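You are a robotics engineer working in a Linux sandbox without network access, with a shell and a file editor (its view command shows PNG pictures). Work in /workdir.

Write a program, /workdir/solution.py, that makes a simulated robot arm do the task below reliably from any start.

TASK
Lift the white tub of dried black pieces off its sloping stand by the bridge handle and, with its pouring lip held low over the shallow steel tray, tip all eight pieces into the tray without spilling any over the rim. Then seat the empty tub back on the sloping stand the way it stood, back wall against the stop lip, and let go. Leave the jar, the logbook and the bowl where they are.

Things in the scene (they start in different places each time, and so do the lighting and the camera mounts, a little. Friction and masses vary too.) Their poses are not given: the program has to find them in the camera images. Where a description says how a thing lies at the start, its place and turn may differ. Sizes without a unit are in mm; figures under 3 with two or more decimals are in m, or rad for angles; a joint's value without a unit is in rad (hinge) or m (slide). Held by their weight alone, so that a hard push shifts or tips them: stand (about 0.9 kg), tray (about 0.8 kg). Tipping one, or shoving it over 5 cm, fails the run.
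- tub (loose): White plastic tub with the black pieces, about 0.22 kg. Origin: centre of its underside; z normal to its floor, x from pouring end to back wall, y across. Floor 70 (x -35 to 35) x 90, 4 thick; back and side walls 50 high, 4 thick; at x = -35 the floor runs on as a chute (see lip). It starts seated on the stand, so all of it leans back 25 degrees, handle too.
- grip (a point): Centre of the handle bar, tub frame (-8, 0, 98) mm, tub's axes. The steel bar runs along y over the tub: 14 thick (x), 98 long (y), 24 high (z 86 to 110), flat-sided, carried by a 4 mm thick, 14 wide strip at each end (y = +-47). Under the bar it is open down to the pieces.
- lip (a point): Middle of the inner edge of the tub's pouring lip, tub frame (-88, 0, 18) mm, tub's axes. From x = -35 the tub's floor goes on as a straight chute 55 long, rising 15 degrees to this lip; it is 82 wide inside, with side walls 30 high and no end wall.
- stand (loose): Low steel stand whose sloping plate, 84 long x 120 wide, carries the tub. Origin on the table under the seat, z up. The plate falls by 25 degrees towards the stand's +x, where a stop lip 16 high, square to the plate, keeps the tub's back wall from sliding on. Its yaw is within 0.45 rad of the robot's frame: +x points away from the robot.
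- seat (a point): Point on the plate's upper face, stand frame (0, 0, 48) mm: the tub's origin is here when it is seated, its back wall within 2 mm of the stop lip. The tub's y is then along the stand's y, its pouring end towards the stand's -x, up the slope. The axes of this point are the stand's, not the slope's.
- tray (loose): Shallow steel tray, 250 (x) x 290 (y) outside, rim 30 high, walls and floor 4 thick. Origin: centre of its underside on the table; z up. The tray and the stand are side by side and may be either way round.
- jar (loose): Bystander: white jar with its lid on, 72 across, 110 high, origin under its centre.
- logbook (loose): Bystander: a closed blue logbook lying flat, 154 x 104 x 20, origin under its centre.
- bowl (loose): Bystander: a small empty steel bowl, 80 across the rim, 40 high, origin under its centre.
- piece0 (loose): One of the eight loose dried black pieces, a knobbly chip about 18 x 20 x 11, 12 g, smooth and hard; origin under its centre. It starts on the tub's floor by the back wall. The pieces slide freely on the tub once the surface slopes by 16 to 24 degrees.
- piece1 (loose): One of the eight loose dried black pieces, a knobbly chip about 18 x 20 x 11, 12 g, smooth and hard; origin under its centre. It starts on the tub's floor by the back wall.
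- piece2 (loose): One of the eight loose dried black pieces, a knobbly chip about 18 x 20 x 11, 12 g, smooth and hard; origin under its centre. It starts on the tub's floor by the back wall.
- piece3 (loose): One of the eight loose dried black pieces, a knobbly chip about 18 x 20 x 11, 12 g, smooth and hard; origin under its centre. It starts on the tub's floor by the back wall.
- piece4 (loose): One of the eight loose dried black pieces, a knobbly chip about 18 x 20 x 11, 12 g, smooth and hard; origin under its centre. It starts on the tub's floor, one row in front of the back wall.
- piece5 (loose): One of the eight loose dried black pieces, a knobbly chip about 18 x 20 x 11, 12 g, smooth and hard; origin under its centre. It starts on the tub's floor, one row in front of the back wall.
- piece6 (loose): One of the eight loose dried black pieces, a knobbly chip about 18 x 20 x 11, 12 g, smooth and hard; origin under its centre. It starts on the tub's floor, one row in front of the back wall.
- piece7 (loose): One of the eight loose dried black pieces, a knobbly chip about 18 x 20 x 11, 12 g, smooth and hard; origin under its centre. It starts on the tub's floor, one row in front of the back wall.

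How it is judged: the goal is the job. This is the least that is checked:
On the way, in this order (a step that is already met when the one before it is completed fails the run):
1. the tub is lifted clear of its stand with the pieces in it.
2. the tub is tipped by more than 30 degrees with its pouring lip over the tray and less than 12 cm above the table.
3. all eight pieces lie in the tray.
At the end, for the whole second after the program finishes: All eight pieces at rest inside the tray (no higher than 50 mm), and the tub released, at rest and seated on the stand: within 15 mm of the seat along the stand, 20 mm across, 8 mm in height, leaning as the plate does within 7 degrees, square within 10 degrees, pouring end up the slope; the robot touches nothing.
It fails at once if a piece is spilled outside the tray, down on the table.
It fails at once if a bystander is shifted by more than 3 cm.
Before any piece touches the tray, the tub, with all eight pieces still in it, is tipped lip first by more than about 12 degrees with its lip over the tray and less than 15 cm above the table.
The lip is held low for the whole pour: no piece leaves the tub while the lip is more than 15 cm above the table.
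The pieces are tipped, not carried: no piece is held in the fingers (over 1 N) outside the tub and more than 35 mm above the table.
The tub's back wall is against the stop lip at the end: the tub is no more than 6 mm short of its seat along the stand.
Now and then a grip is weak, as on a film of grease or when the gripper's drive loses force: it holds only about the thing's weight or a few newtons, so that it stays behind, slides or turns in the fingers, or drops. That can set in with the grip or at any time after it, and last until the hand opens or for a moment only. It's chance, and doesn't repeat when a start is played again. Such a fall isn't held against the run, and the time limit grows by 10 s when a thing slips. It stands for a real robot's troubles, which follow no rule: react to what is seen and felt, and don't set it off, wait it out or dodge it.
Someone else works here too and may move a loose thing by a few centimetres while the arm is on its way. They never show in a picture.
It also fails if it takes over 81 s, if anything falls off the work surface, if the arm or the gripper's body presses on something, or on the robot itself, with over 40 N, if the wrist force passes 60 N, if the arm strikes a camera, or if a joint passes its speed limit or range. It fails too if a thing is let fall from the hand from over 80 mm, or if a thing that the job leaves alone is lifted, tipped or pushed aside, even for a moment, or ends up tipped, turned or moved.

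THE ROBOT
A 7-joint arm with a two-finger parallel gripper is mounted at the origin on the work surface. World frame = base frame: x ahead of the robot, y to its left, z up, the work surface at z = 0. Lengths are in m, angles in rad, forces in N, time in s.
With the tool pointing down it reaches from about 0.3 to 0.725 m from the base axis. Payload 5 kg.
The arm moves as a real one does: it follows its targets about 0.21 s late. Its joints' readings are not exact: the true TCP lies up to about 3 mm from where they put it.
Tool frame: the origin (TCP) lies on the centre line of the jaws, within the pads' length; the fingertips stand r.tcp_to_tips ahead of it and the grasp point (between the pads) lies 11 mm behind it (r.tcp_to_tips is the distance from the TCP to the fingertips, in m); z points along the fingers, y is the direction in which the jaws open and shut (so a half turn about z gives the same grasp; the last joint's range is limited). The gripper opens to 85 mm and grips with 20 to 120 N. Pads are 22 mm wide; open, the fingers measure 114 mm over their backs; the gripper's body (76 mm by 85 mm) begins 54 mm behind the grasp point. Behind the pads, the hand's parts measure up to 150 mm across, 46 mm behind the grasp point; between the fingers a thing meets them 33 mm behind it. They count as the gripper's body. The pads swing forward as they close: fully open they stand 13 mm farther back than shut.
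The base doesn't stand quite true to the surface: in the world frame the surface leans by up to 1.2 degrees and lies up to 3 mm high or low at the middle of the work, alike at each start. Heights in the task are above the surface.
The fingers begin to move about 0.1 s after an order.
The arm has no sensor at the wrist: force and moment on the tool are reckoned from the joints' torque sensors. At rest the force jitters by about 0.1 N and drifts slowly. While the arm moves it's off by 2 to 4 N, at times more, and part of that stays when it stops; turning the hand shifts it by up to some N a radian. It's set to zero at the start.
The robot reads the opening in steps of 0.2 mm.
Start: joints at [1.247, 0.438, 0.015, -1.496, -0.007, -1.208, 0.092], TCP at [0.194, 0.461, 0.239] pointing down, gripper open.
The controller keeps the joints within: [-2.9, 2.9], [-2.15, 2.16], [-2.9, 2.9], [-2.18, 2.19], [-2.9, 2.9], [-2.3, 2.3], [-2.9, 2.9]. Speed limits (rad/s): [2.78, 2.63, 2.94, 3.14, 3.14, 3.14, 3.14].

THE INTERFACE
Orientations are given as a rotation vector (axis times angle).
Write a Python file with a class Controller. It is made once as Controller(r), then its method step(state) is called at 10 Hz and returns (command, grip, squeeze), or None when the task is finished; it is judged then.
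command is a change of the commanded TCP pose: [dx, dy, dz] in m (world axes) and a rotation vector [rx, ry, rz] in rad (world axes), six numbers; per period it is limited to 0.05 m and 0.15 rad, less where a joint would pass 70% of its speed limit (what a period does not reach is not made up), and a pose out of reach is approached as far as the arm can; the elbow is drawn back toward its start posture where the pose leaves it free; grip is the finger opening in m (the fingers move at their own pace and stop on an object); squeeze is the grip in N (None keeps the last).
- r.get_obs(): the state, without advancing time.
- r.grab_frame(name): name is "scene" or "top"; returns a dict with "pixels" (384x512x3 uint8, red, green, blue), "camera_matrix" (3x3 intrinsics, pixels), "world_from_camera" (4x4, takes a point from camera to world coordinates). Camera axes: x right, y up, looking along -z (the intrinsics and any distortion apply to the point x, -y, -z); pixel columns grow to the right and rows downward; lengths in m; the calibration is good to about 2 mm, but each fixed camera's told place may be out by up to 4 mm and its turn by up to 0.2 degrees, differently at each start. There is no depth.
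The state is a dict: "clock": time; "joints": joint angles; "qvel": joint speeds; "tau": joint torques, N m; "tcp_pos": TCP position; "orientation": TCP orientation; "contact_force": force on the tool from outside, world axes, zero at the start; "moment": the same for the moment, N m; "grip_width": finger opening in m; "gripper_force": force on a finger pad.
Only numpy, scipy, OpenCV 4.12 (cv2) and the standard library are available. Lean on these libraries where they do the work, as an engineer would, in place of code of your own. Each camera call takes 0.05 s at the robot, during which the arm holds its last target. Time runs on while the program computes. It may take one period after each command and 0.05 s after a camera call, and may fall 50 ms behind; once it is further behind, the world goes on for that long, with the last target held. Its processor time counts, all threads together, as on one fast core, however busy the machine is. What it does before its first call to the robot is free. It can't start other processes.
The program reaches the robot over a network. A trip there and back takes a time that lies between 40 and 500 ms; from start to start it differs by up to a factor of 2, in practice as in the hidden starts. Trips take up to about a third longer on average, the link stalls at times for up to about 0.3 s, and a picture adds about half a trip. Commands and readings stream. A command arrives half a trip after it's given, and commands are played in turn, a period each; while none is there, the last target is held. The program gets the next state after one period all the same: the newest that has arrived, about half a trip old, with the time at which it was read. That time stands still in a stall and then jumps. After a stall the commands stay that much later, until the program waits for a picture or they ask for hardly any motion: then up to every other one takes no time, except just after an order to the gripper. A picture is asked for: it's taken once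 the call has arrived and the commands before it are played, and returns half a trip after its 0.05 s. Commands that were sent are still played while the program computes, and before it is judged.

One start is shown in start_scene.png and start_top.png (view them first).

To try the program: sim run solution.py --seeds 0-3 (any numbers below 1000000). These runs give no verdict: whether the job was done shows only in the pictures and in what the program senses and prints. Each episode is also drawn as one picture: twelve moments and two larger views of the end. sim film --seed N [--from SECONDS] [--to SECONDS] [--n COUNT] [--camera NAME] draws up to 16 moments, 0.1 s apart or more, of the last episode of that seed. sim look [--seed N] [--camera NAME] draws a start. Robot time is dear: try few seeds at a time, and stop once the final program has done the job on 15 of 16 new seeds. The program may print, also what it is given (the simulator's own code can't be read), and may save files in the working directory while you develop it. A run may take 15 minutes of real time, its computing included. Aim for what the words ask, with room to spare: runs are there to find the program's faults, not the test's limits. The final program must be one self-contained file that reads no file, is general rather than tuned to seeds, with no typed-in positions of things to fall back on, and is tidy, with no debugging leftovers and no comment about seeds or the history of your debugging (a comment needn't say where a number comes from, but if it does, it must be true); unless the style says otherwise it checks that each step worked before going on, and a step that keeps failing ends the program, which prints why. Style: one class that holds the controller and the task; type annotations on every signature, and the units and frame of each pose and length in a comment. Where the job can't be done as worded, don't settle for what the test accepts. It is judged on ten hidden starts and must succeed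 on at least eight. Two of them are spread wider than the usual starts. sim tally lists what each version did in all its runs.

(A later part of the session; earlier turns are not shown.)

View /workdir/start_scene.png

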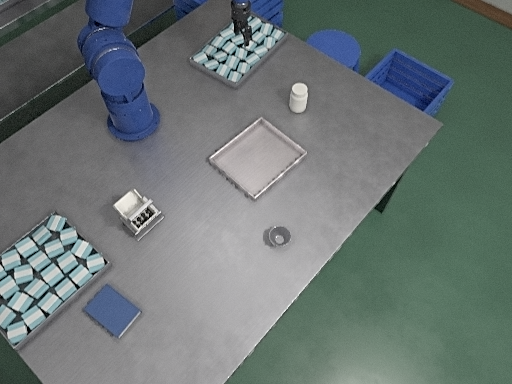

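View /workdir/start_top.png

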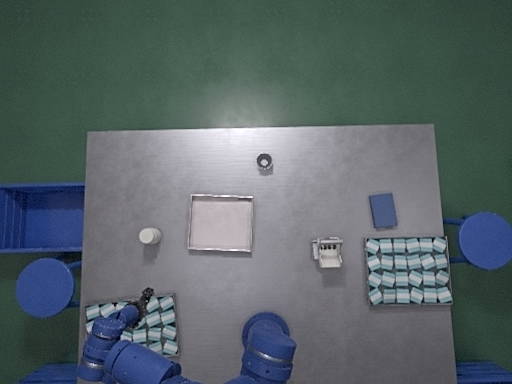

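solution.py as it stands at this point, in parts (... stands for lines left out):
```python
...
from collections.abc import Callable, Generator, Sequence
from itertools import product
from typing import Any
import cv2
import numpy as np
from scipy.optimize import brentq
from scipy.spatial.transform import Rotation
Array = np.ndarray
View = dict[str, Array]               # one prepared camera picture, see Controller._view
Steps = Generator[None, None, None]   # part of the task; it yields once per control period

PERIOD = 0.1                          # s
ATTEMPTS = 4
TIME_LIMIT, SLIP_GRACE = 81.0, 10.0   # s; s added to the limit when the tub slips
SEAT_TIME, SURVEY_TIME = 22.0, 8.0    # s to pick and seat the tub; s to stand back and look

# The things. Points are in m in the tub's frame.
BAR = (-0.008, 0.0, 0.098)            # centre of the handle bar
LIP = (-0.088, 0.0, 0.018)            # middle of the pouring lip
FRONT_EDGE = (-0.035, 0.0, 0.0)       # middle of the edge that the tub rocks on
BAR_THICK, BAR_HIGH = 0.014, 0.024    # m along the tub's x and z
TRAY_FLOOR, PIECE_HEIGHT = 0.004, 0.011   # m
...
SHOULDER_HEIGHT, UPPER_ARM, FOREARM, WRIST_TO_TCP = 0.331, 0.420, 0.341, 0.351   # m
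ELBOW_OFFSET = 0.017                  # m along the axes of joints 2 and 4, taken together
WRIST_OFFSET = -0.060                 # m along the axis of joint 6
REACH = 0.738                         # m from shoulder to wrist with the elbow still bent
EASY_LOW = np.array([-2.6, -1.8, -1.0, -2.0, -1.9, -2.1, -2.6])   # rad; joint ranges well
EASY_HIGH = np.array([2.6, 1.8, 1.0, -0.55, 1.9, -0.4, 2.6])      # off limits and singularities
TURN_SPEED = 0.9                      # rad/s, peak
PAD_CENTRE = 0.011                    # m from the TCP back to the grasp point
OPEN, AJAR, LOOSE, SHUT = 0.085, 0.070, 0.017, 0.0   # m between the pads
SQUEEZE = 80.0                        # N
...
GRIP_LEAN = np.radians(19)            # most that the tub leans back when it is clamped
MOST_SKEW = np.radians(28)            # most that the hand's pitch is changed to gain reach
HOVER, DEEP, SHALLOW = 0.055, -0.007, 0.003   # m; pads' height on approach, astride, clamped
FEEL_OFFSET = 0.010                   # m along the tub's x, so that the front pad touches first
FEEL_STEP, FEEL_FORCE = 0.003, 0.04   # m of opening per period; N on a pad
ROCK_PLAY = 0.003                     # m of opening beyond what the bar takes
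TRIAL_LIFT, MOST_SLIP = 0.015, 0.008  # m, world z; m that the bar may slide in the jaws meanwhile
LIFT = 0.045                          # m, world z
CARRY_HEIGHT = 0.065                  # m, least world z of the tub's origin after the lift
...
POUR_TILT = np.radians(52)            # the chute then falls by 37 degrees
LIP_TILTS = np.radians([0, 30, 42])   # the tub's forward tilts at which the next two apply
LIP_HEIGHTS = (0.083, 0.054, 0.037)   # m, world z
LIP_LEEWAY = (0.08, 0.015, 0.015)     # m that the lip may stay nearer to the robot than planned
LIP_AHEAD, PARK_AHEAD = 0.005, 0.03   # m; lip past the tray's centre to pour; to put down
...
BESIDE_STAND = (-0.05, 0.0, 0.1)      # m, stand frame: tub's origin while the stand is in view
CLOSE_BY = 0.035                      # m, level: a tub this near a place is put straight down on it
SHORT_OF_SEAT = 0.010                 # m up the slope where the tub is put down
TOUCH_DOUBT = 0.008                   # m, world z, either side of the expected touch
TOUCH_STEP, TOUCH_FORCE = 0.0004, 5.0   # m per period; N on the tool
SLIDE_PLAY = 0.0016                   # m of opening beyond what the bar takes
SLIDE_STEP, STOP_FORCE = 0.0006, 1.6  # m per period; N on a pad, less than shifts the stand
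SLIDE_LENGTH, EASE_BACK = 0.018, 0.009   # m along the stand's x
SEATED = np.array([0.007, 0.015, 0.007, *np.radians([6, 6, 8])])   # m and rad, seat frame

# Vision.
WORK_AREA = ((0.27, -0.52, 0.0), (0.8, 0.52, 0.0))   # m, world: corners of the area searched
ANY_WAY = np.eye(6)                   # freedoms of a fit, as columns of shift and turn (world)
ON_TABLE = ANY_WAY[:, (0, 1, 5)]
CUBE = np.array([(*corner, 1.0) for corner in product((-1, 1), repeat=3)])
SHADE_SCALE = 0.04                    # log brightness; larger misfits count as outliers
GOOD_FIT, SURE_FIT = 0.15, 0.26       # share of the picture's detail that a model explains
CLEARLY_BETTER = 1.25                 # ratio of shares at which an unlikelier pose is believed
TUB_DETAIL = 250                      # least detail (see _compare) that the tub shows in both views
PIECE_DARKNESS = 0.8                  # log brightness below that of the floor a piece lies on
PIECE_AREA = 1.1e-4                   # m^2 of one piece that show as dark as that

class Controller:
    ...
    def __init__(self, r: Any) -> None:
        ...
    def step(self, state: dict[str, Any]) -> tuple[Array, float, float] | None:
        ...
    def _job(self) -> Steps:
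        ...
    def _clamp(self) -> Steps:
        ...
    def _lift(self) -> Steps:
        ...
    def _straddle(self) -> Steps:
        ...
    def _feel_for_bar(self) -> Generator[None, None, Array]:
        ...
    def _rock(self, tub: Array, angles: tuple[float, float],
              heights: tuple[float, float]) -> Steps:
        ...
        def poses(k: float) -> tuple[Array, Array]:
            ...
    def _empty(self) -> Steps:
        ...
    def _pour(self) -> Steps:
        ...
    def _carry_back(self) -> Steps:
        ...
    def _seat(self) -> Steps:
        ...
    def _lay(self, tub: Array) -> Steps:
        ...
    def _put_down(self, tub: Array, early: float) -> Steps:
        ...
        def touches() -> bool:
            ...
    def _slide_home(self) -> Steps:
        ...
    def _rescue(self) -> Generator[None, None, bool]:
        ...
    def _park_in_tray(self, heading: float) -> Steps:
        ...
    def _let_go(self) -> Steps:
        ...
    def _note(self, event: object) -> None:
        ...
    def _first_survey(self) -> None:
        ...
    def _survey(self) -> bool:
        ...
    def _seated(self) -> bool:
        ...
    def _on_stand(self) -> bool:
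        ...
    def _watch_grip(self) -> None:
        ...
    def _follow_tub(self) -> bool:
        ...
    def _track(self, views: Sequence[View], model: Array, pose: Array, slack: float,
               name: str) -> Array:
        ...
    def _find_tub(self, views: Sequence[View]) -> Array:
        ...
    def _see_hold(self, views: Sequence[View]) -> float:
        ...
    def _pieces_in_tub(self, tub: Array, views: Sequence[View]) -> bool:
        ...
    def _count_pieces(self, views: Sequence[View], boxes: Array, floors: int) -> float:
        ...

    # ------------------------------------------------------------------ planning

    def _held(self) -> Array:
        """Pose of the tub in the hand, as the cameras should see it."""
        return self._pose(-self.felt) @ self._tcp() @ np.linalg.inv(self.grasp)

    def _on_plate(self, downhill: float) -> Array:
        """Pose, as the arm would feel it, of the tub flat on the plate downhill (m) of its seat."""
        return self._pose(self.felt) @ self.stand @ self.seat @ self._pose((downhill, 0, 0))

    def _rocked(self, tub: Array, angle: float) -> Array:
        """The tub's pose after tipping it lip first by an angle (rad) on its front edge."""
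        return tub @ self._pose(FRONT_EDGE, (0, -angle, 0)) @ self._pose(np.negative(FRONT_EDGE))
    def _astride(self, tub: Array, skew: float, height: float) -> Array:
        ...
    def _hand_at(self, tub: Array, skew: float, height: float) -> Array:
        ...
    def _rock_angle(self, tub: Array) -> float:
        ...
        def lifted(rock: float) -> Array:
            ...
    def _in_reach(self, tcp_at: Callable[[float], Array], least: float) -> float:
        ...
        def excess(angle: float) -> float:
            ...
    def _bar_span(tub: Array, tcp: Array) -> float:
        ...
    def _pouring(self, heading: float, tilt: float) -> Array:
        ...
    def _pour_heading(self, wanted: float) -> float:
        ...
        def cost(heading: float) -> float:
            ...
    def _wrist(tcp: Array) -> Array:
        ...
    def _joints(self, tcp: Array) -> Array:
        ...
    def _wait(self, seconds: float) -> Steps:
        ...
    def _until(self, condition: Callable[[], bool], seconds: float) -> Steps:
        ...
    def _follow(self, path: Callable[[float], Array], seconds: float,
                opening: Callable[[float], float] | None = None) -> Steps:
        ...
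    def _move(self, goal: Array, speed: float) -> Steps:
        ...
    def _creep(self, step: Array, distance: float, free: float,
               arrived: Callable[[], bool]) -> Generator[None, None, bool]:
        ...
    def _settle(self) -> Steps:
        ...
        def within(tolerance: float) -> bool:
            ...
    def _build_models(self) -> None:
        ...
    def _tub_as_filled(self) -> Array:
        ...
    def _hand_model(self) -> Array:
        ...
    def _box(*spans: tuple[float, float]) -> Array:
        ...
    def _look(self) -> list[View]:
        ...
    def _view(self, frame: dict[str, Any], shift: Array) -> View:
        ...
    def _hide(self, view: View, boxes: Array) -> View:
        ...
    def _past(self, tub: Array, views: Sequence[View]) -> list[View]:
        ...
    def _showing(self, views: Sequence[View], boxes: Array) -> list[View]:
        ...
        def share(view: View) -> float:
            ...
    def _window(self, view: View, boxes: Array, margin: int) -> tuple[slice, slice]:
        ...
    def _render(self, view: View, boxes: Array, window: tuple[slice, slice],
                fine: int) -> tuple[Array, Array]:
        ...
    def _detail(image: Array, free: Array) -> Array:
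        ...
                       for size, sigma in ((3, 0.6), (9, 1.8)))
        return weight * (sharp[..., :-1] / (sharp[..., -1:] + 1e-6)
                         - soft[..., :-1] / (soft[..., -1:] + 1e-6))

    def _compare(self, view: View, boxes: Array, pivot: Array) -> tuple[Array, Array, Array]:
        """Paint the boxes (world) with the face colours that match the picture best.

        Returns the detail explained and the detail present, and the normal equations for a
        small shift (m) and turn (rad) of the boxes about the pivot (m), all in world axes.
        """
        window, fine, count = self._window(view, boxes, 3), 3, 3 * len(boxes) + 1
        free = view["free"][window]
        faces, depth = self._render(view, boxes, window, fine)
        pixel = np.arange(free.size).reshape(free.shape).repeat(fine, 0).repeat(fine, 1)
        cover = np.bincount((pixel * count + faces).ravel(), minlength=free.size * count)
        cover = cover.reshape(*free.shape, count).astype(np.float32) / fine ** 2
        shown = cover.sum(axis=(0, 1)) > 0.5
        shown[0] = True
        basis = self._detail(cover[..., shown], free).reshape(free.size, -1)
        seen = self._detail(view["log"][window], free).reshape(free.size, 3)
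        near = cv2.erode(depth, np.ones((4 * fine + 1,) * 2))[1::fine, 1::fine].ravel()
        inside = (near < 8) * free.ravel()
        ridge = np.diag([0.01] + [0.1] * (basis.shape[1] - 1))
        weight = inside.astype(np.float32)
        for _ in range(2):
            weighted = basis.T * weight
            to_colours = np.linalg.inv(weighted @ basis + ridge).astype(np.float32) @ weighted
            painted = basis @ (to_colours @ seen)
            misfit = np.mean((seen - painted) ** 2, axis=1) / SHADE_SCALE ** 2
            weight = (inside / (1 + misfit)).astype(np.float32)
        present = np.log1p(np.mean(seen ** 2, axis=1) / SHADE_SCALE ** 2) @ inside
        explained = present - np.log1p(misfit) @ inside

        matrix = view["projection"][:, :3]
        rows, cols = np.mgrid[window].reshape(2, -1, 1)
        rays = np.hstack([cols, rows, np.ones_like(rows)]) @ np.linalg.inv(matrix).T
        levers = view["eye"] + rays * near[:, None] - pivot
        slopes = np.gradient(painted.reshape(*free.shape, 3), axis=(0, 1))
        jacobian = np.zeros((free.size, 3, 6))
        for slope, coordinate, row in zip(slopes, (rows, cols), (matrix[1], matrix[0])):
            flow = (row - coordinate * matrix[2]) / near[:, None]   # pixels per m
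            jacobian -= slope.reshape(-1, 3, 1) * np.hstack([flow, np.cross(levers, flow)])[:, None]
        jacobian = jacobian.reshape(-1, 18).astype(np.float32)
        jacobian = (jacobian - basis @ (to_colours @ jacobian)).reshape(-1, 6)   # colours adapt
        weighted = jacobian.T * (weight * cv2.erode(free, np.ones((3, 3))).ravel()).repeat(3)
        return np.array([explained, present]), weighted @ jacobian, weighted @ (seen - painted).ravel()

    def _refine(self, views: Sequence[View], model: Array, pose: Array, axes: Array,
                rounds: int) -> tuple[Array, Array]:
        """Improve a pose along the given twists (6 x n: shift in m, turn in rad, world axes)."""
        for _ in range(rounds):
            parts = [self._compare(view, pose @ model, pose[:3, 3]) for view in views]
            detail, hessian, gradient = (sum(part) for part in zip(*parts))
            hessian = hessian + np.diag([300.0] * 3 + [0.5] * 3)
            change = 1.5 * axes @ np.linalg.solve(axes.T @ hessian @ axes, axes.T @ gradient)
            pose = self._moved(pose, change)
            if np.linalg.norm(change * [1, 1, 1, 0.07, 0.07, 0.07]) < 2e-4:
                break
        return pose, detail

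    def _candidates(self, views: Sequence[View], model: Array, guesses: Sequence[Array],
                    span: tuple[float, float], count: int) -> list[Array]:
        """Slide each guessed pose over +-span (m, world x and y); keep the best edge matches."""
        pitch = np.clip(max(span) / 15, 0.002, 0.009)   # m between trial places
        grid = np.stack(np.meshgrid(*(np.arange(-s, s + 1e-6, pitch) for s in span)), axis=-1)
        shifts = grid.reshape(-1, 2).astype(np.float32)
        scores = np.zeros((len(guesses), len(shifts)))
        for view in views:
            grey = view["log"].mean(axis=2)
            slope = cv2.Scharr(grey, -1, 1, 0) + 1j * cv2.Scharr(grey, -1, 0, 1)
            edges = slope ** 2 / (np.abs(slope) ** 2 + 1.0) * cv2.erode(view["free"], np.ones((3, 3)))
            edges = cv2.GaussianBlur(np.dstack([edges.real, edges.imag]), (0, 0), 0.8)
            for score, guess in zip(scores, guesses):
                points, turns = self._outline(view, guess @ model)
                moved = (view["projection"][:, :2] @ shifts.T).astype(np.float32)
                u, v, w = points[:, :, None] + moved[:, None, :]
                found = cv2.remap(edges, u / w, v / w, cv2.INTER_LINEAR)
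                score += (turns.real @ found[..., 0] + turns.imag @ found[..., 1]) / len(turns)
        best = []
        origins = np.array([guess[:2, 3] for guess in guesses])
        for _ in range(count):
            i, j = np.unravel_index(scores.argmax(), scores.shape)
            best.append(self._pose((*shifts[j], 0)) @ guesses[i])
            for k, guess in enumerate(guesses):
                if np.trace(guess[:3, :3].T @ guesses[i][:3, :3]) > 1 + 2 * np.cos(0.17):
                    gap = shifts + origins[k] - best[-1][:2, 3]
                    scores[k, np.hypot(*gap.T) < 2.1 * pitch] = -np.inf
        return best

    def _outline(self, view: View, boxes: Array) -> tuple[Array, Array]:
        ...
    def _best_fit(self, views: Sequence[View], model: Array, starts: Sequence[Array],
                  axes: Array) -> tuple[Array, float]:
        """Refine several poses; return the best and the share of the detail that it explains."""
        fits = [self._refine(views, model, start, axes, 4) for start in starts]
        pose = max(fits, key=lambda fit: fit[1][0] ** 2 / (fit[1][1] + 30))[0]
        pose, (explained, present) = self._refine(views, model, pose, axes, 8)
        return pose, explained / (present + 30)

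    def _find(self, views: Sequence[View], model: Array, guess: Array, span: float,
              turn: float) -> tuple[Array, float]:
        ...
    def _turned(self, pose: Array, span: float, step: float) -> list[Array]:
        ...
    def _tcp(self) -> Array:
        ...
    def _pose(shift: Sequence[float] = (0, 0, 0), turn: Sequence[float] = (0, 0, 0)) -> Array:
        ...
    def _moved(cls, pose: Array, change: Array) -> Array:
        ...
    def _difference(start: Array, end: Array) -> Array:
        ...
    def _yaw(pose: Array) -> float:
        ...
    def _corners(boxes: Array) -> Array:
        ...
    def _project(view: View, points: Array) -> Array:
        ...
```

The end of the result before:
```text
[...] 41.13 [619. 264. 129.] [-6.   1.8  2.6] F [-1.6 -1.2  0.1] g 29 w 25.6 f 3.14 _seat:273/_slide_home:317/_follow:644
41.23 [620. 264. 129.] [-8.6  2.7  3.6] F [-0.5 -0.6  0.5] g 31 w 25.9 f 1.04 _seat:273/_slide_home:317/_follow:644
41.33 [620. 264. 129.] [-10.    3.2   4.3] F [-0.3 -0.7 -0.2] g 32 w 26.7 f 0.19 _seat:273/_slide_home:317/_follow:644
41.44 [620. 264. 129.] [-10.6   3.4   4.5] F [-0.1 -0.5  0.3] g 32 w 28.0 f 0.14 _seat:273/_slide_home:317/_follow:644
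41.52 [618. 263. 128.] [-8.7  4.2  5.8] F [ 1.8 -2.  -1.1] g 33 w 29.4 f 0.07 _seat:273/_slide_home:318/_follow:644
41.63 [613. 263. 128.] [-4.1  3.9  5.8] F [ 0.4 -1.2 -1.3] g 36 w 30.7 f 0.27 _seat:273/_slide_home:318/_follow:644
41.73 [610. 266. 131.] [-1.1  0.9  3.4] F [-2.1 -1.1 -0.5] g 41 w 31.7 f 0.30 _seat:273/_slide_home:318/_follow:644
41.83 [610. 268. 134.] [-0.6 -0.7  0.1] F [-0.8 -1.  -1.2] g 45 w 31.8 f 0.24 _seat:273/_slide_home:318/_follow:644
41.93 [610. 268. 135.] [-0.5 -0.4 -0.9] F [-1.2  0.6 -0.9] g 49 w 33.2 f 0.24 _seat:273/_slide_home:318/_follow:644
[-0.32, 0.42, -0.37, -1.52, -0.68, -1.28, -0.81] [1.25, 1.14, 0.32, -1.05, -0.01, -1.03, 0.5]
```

```bash
cd /workdir && python - <<'E'
s=open('solution.py').read()
def rep(a,b):
    global s
    assert s.count(a)==1,(s.count(a),a)
    s=s.replace(a,b)
rep("SEAT_TIME, SURVEY_TIME = 22.0, 8.0 ","SEAT_TIME, SURVEY_TIME = 27.0, 8.0 ")
rep('''        Returns the detail explained and the detail present, and the normal equations for a
        small shift (m) and turn (rad) of the boxes about the pivot (m), all in world axes.
''','''        Returns the detail (robust band-pass energy) explained and present, and the normal
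        equations for a small shift (m) and turn (rad) of the boxes about the pivot (m, world).
''')
rep('''        faces, depth = self._render(view, boxes, window, fine)
        pixel =''','''        faces, depth = self._render(view, boxes, window, fine)

        # The picture is modelled as a sum of face patches, each with a colour of its own.
        pixel =''')
rep('''        matrix = view["projection"][:, :3]
        rows, cols = np.mgrid''','''        # How the painted picture would change if the boxes moved.
        matrix = view["projection"][:, :3]
        rows, cols = np.mgrid''')
rep('''        return np.array([explained, present]), weighted @ jacobian, weighted @ (seen - painted).ravel()
''','''        gradient = weighted @ (seen - painted).ravel()
        return np.array([explained, present]), weighted @ jacobian, gradient
''')
rep('''        """Improve a pose along the given twists (6 x n: shift in m, turn in rad, world axes)."""
''','''        """Improve a pose along the axes (6 x n: shift in m, turn in rad, world) by Gauss-Newton.

        Returns the pose, and the detail explained and present.
        """
''')
rep('''            hessian = hessian + np.diag([300.0] * 3 + [0.5] * 3)
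            change = 1.5 * axes''','''            hessian = hessian + FIT_DAMPING
            change = FIT_STRIDE * axes''')
rep('''            if np.linalg.norm(change * [1, 1, 1, 0.07, 0.07, 0.07]) < 2e-4:
''','''            if np.linalg.norm(change * [1, 1, 1, 0.07, 0.07, 0.07]) < 2e-4:   # m
''')
rep('''SHADE_SCALE = ''','''FIT_DAMPING = np.diag([300.0] * 3 + [0.5] * 3)   # per m^2 and per rad^2
FIT_STRIDE = 1.5                      # over-relaxation of each step of a fit
SHADE_SCALE = ''')
rep('''            edges = slope ** 2 / (np.abs(slope) ** 2 + 1.0) * cv2.erode(view["free"], np.ones((3, 3)))
''','''            edges = slope ** 2 / (np.abs(slope) ** 2 + 1.0)   # doubled angles ignore polarity
            edges *= cv2.erode(view["free"], np.ones((3, 3)))
''')
rep('''"""Refine several poses; return the best and the share of the detail that it explains."""''','''"""Refine poses along the axes; return the best and the share of detail it explains."""''')
rep('''def _on_plate(self, downhill: float) -> Array:
        """Pose, as the arm would feel it, of the tub flat on the plate downhill (m) of its seat."""''','''def _on_plate(self, downhill: float) -> Array:
        """Pose, as the arm would feel it, of the tub on the plate downhill (m) of its seat."""''')
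open('solution.py','w').write(s)
E
awk 'length>100{print FILENAME":"FNR": "length}' solution.py; python - <<'E'
import ast,re
s=open('/workdir/solution.py').read(); t=ast.parse(s)
names=[n.id for a in t.body if isinstance(a,ast.Assign) for x in a.targets for n in ast.walk(x) if isinstance(n,ast.Name)]
print('unused',[n for n in names if len(re.findall(r'\b'+n+r'\b',s))<2])
for f in ast.walk(t):
    if isinstance(f,ast.FunctionDef):
        if f.returns is None or any(a.annotation is None and a.arg not in('self','cls') for a in f.args.args): print('unannotated',f.name)
        if len(re.findall(r'\b'+f.name+r'\b',s))<2: print('unused fn',f.name)
E
sed -n 1,112p solution.py; sed -n 345,500p solution.py
```

```text
unused []
unused fn __init__
"""Pour the pieces from the tub into the tray, then seat the tub on its stand again.

The tub, the stand and the tray are found by fitting box models to the camera pictures.
The handle leans away from the robot, and at a far stand the wrist cannot get in line with
it. So the hand comes down more steeply, rocks the tub forward on its front edge between
loosely closed jaws until the bar is square to the pads, and only then clamps. Seating is
the reverse: front edge down, rock back, then slide until the stop lip is felt.

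Conventions: lengths in m, angles in rad, forces in N, times in s, unless marked otherwise.
A pose is a 4x4 matrix that takes points from the named thing's frame to the world frame,
unless another frame is named. A model is an (n, 4, 4) stack of maps from the cube [-1, 1]^3
to the thing's frame, one for each box. An InterruptedError is a setback that the task
recovers from; a RuntimeError ends it.
"""
from collections.abc import Callable, Generator, Sequence
from itertools import product
from typing import Any

import cv2
import numpy as np
from scipy.optimize import brentq
from scipy.spatial.transform import Rotation

Array = np.ndarray
View = dict[str, Array]               # one prepared camera picture, see Controller._view
Steps = Generator[None, None, None]   # part of the task; it yields once per control period

PERIOD = 0.1                          # s
ATTEMPTS = 4
TIME_LIMIT, SLIP_GRACE = 81.0, 10.0   # s; s added to the limit when the tub slips
SEAT_TIME, SURVEY_TIME = 27.0, 8.0    # s to pick and seat the tub; s to stand back and look

# The things. Points are in m in the tub's frame.
BAR = (-0.008, 0.0, 0.098)            # centre of the handle bar
LIP = (-0.088, 0.0, 0.018)            # middle of the pouring lip
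FRONT_EDGE = (-0.035, 0.0, 0.0)       # middle of the edge that the tub rocks on
BAR_THICK, BAR_HIGH = 0.014, 0.024    # m along the tub's x and z
TRAY_FLOOR, PIECE_HEIGHT = 0.004, 0.011   # m

# The arm.
SHOULDER_HEIGHT, UPPER_ARM, FOREARM, WRIST_TO_TCP = 0.331, 0.420, 0.341, 0.351   # m
ELBOW_OFFSET = 0.017                  # m along the axes of joints 2 and 4, taken together
WRIST_OFFSET = -0.060                 # m along the axis of joint 6
REACH = 0.738                         # m from shoulder to wrist with the elbow still bent
EASY_LOW = np.array([-2.6, -1.8, -1.0, -2.0, -1.9, -2.1, -2.6])   # rad; joint ranges well
EASY_HIGH = np.array([2.6, 1.8, 1.0, -0.55, 1.9, -0.4, 2.6])      # off limits and singularities
TURN_SPEED = 0.9                      # rad/s, peak
PAD_CENTRE = 0.011                    # m from the TCP back to the grasp point
OPEN, AJAR, LOOSE, SHUT = 0.085, 0.070, 0.017, 0.0   # m between the pads
SQUEEZE = 80.0                        # N

# Picking up. Heights of the pads are over the bar's centre, against the tool's z.
GRIP_LEAN = np.radians(19)            # most that the tub leans back when it is clamped
MOST_SKEW = np.radians(28)            # most that the hand's pitch is changed to gain reach
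HOVER, DEEP, SHALLOW = 0.055, -0.007, 0.003   # m; pads' height on approach, astride, clamped
FEEL_OFFSET = 0.010                   # m along the tub's x, so that the front pad touches first
FEEL_STEP, FEEL_FORCE = 0.003, 0.04   # m of opening per period; N on a pad
ROCK_PLAY = 0.003                     # m of opening beyond what the bar takes
TRIAL_LIFT, MOST_SLIP = 0.015, 0.008  # m, world z; m that the bar may slide in the jaws meanwhile
LIFT = 0.045                          # m, world z
CARRY_HEIGHT = 0.065                  # m, least world z of the tub's origin after the lift

# Pouring.
POUR_TILT = np.radians(52)            # the chute then falls by 37 degrees
LIP_TILTS = np.radians([0, 30, 42])   # the tub's forward tilts at which the next two apply
LIP_HEIGHTS = (0.083, 0.054, 0.037)   # m, world z
LIP_LEEWAY = (0.08, 0.015, 0.015)     # m that the lip may stay nearer to the robot than planned
LIP_AHEAD, PARK_AHEAD = 0.005, 0.03   # m; lip past the tray's centre to pour; to put down

# Seating.
BESIDE_STAND = (-0.05, 0.0, 0.1)      # m, stand frame: tub's origin while the stand is in view
CLOSE_BY = 0.035                      # m, level: a tub this near a place is put straight down on it
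SHORT_OF_SEAT = 0.010                 # m up the slope where the tub is put down
TOUCH_DOUBT = 0.008                   # m, world z, either side of the expected touch
TOUCH_STEP, TOUCH_FORCE = 0.0004, 5.0   # m per period; N on the tool
SLIDE_PLAY = 0.0016                   # m of opening beyond what the bar takes
SLIDE_STEP, STOP_FORCE = 0.0006, 1.6  # m per period; N on a pad, less than shifts the stand
SLIDE_LENGTH, EASE_BACK = 0.018, 0.009   # m along the stand's x
SEATED = np.array([0.007, 0.015, 0.007, *np.radians([6, 6, 8])])   # m and rad, seat frame

# Vision.
WORK_AREA = ((0.27, -0.52, 0.0), (0.8, 0.52, 0.0))   # m, world: corners of the area searched
ANY_WAY = np.eye(6)                   # freedoms of a fit, as columns of shift and turn (world)
ON_TABLE = ANY_WAY[:, (0, 1, 5)]
CUBE = np.array([(*corner, 1.0) for corner in product((-1, 1), repeat=3)])
FIT_DAMPING = np.diag([300.0] * 3 + [0.5] * 3)   # per m^2 and per rad^2
FIT_STRIDE = 1.5                      # over-relaxation of each step of a fit
SHADE_SCALE = 0.04                    # log brightness; larger misfits count as outliers
GOOD_FIT, SURE_FIT = 0.15, 0.26       # share of the picture's detail that a model explains
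CLEARLY_BETTER = 1.25                 # ratio of shares at which an unlikelier pose is believed
TUB_DETAIL = 250                      # least detail (see _compare) that the tub shows in both views
PIECE_DARKNESS = 0.8                  # log brightness below that of the floor a piece lies on
PIECE_AREA = 1.1e-4                   # m^2 of one piece that show as dark as that


class Controller:
    """Finds the things, plans, and plays the task one control period at a time."""

    def __init__(self, r: Any) -> None:
        self.robot = r
        self._build_models()
        self.state = r.get_obs()
        self.lookout = self._tcp()          # TCP pose that leaves both cameras a free view
        self.target = self._tcp()           # TCP pose wanted at the end of this period
        self.sent = self._tcp()             # TCP pose commanded so far
        self.opening = OPEN                 # m
        self.least_pad_force: float | None = None   # N; None unless the tub is clamped
        self.poured = False
        self.deadline = TIME_LIMIT          # s on the robot's clock
        self.camera_shift = {"scene": np.zeros(3), "top": np.zeros(3)}   # m, world
        self.tub = self.stand = self.tray = np.eye(4)   # poses at rest, as the cameras see them
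        self.felt = np.zeros(3)             # m, world: where things are felt, less where seen
        return True

    def _park_in_tray(self, heading: float) -> Steps:
        """Stand the tub in the tray with its x at the yaw given (rad); pieces may lie under it."""
        yield from self._move(self._pouring(heading, 0.0), 0.2)
        tub = (self._pose(self.tray[:3, 3], (0, 0, heading))
               @ self._pose((-PARK_AHEAD - LIP[0], 0, TRAY_FLOOR)))
        yield from self._put_down(tub, PIECE_HEIGHT)
        self.tub = self._pose(-self.felt) @ tub

    def _let_go(self) -> Steps:
        """Open the hand, unless it is empty already, and draw it back clear of the handle."""
        self.least_pad_force = None
        if self.state["grip_width"] > BAR_THICK / 2:
            self.opening = OPEN
            yield from self._wait(0.4)
        between_pads = self.target @ np.linalg.inv(self._astride(np.eye(4), 0.0, 0.0))
        yield from self._move(self._hand_at(between_pads, 0.0, HOVER), 0.12)

    def _note(self, event: object) -> None:
        """Print an event with the time."""
        print(f"{self.state['clock']:.1f} s: {event}.")

    # ------------------------------------------------------------------ looking and checking

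    def _first_survey(self) -> None:
        """Search the whole work area for the loaded stand and the tray."""
        views = self._look()
        middle = self._pose(np.mean(WORK_AREA, axis=0))
        span = np.ptp(WORK_AREA, axis=0)[:2] / 2
        model, poses, best = self.loaded_stand_model, None, GOOD_FIT
        for rough in self._candidates(views, model, self._turned(middle, 0.6, 0.12), span, 8):
            # The cameras may disagree by a centimetre, so each is fitted on its own.
            found, qualities = zip(*(self._find([view], model, rough, 0.018, 0.08)
                                     for view in views))
            if np.mean(qualities) > best:
                poses, best = found, np.mean(qualities)
            if best > SURE_FIT:
                break
        if poses is None:
            raise RuntimeError("the tub on its stand is not to be seen")
        self.stand = self._moved(poses[0], self._difference(*poses) / 2)
        self.tub = self.stand @ self.seat
        self.camera_shift = {name: self.stand[:3, 3] - pose[:3, 3]
                             for name, pose in zip(self.camera_shift, poses)}
        starts = self._candidates(views, self.tray_model, self._turned(middle, 1.6, 0.1), span, 5)
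        self.tray, quality = self._best_fit(views, self.tray_model, starts, ON_TABLE)
        if quality < GOOD_FIT:
            raise RuntimeError("the tray is not to be seen")

    def _survey(self) -> bool:
        """Find everything again and say whether the job is done."""
        views = self._look()
        self.tub = self._find_tub(views)
        past_tub = self._past(self.tub, views)
        self.tray = self._track(past_tub, self.tray_model, self.tray, 0.012, "tray")
        if not self._seated():
            self.stand = self._track(past_tub, self.stand_model, self.stand, 0.004, "stand")
        self.poured = not self._pieces_in_tub(self.tub, views)
        if not (self.poured and self._seated()):
            self._note("the tub is not seated" if self.poured else "the tub is not empty")
            return False
        if self._count_pieces(past_tub, self.tray @ self.tray_model, 1) < 4:
            raise RuntimeError("the tub is seated and empty, but few pieces show in the tray")
        return True

    def _seated(self) -> bool:
        """Whether the tub was last seen on its seat."""
        off = self._difference(np.eye(4), np.linalg.inv(self.stand @ self.seat) @ self.tub)
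        return bool(np.all(np.abs(off) < SEATED))

    def _on_stand(self) -> bool:
        """Whether the tub was last seen anywhere on its stand."""
        return np.linalg.norm(self._difference(self.stand @ self.seat, self.tub)[:3]) < 0.03

    def _watch_grip(self) -> None:
        """Raise a setback if the tub should be firmly clamped but is not."""
        if self.least_pad_force is None:
            return
        if self.state["grip_width"] < BAR_THICK / 2:
            self.tub = self._held()
            self.least_pad_force = None
            self.deadline = TIME_LIMIT + SLIP_GRACE
            raise InterruptedError("the tub has slipped out of the jaws")
        if self.state["gripper_force"] < self.least_pad_force:
            raise InterruptedError("the grip has gone weak")

    def _follow_tub(self) -> bool:
        """Look for the resting tub, with its stand if it is on it; True if it has moved."""
        on_stand = self._on_stand()
        base = self.stand if on_stand else self.tub
        model = np.linalg.inv(base) @ self.tub @ self._tub_as_filled()
        if on_stand:
            model = np.concatenate([model, self.stand_model])
        found = self._track(self._look(), model, base, 0.007 if on_stand else 0.012, "tub")
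        if found is base:
            return False
        self.tub = found @ np.linalg.inv(base) @ self.tub
        if on_stand:
            self.stand = found
        return True

    def _track(self, views: Sequence[View], model: Array, pose: Array, slack: float,
               name: str) -> Array:
        """A thing's pose: the old one, unless it is clearly seen more than slack (m) from it."""
        views = self._showing(views, pose @ model)
        found, quality = self._best_fit(views, model, [pose], ON_TABLE)
        elsewhere = self._find(views, model, pose, 0.06, 0.3)
        if elsewhere[1] > CLEARLY_BETTER * quality:
            found, quality = elsewhere
        change = self._difference(pose, found)
        distance = np.linalg.norm(change[:3])
        if quality < GOOD_FIT:
            self._note(f"the {name} is hard to make out; going by where it was last seen")
        elif max(distance / slack, abs(change[5]) / 0.08) > (1 if quality > SURE_FIT else 1.5):
            self._note(f"the {name} has moved by {1000 * distance:.0f} mm")
            return found
        return pose

    def _find_tub(self, views: Sequence[View]) -> Array:
        """Pose of the tub: on the plate, or else upright or leaning near where it left the hand."""
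        model, seated, span = self._tub_as_filled(), self.stand @ self.seat, (0.14, 0.14)
        stand, bare_quality = self._find(views, self.stand_model, self.stand, 0.04, 0.1)
        pose, quality = self._find(views, model, seated, 0.05, 0.2)
        if quality > bare_quality:
            leaning = [self._rocked(pose, np.radians(13))]   # its back on top of the stop lip
        else:
            self.stand = stand if bare_quality > SURE_FIT else self.stand
            others = np.concatenate([stand @ self.stand_model, self.tray @ self.tray_model[1:]])
            views = [self._hide(view, others) for view in views]
            upright = self._pose((*self.tub[:2, 3], TRAY_FLOOR / 2), (0, 0, self._yaw(self.tub)))
            starts = self._candidates(views, model, self._turned(upright, 1.2, 0.15), span, 6)
            pose, quality = self._best_fit(views, model, starts, ON_TABLE)
            tilted = [turned @ self._pose((0, 0, 0.015), tilt)
                      for turned in self._turned(upright, 0.8, 0.2)
                      for tilt in ((0.3, 0, 0), (-0.3, 0, 0), (0, 0.35, 0), (0, -0.28, 0))]
            leaning = self._candidates(views, model, tilted, span, 6)
        free_pose, free_quality = self._best_fit(views, model, [pose, *leaning], ANY_WAY)
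        if free_quality > CLEARLY_BETTER * quality:
            pose, quality = free_pose, free_quality
        detail = sum(self._compare(view, pose @ model, pose[:3, 3])[0][0] for view in views)
        if quality < GOOD_FIT or detail < TUB_DETAIL or pose[2, 2] < np.cos(np.radians(40)):
            raise RuntimeError("the tub is not seen standing upright, so it cannot be picked up")
        return pose

    def _see_hold(self, views: Sequence[View]) -> float:
        """How far (m) the bar seems to have slid along the tool's z; a swing updates the grasp."""
        _, jaws, down = self._tcp()[:3, :3].T
        at_bar = self._held() @ self._pose(BAR)
        model = self._pose(np.negative(BAR)) @ self._tub_as_filled()
        axes = np.array([[*down, 0, 0, 0], [0, 0, 0, *jaws]]).T
        starts = [self._moved(at_bar, axes @ guess)
                  for guess in ((0, 0), (0.01, 0), (0.02, 0), (0.01, 0.15), (0.01, -0.15))]
        seen, quality = self._best_fit(self._showing(views, at_bar @ model), model, starts, axes)
        slide, swing = self._difference(at_bar, seen) @ axes
        if quality > SURE_FIT and abs(swing) > np.radians(8):
```

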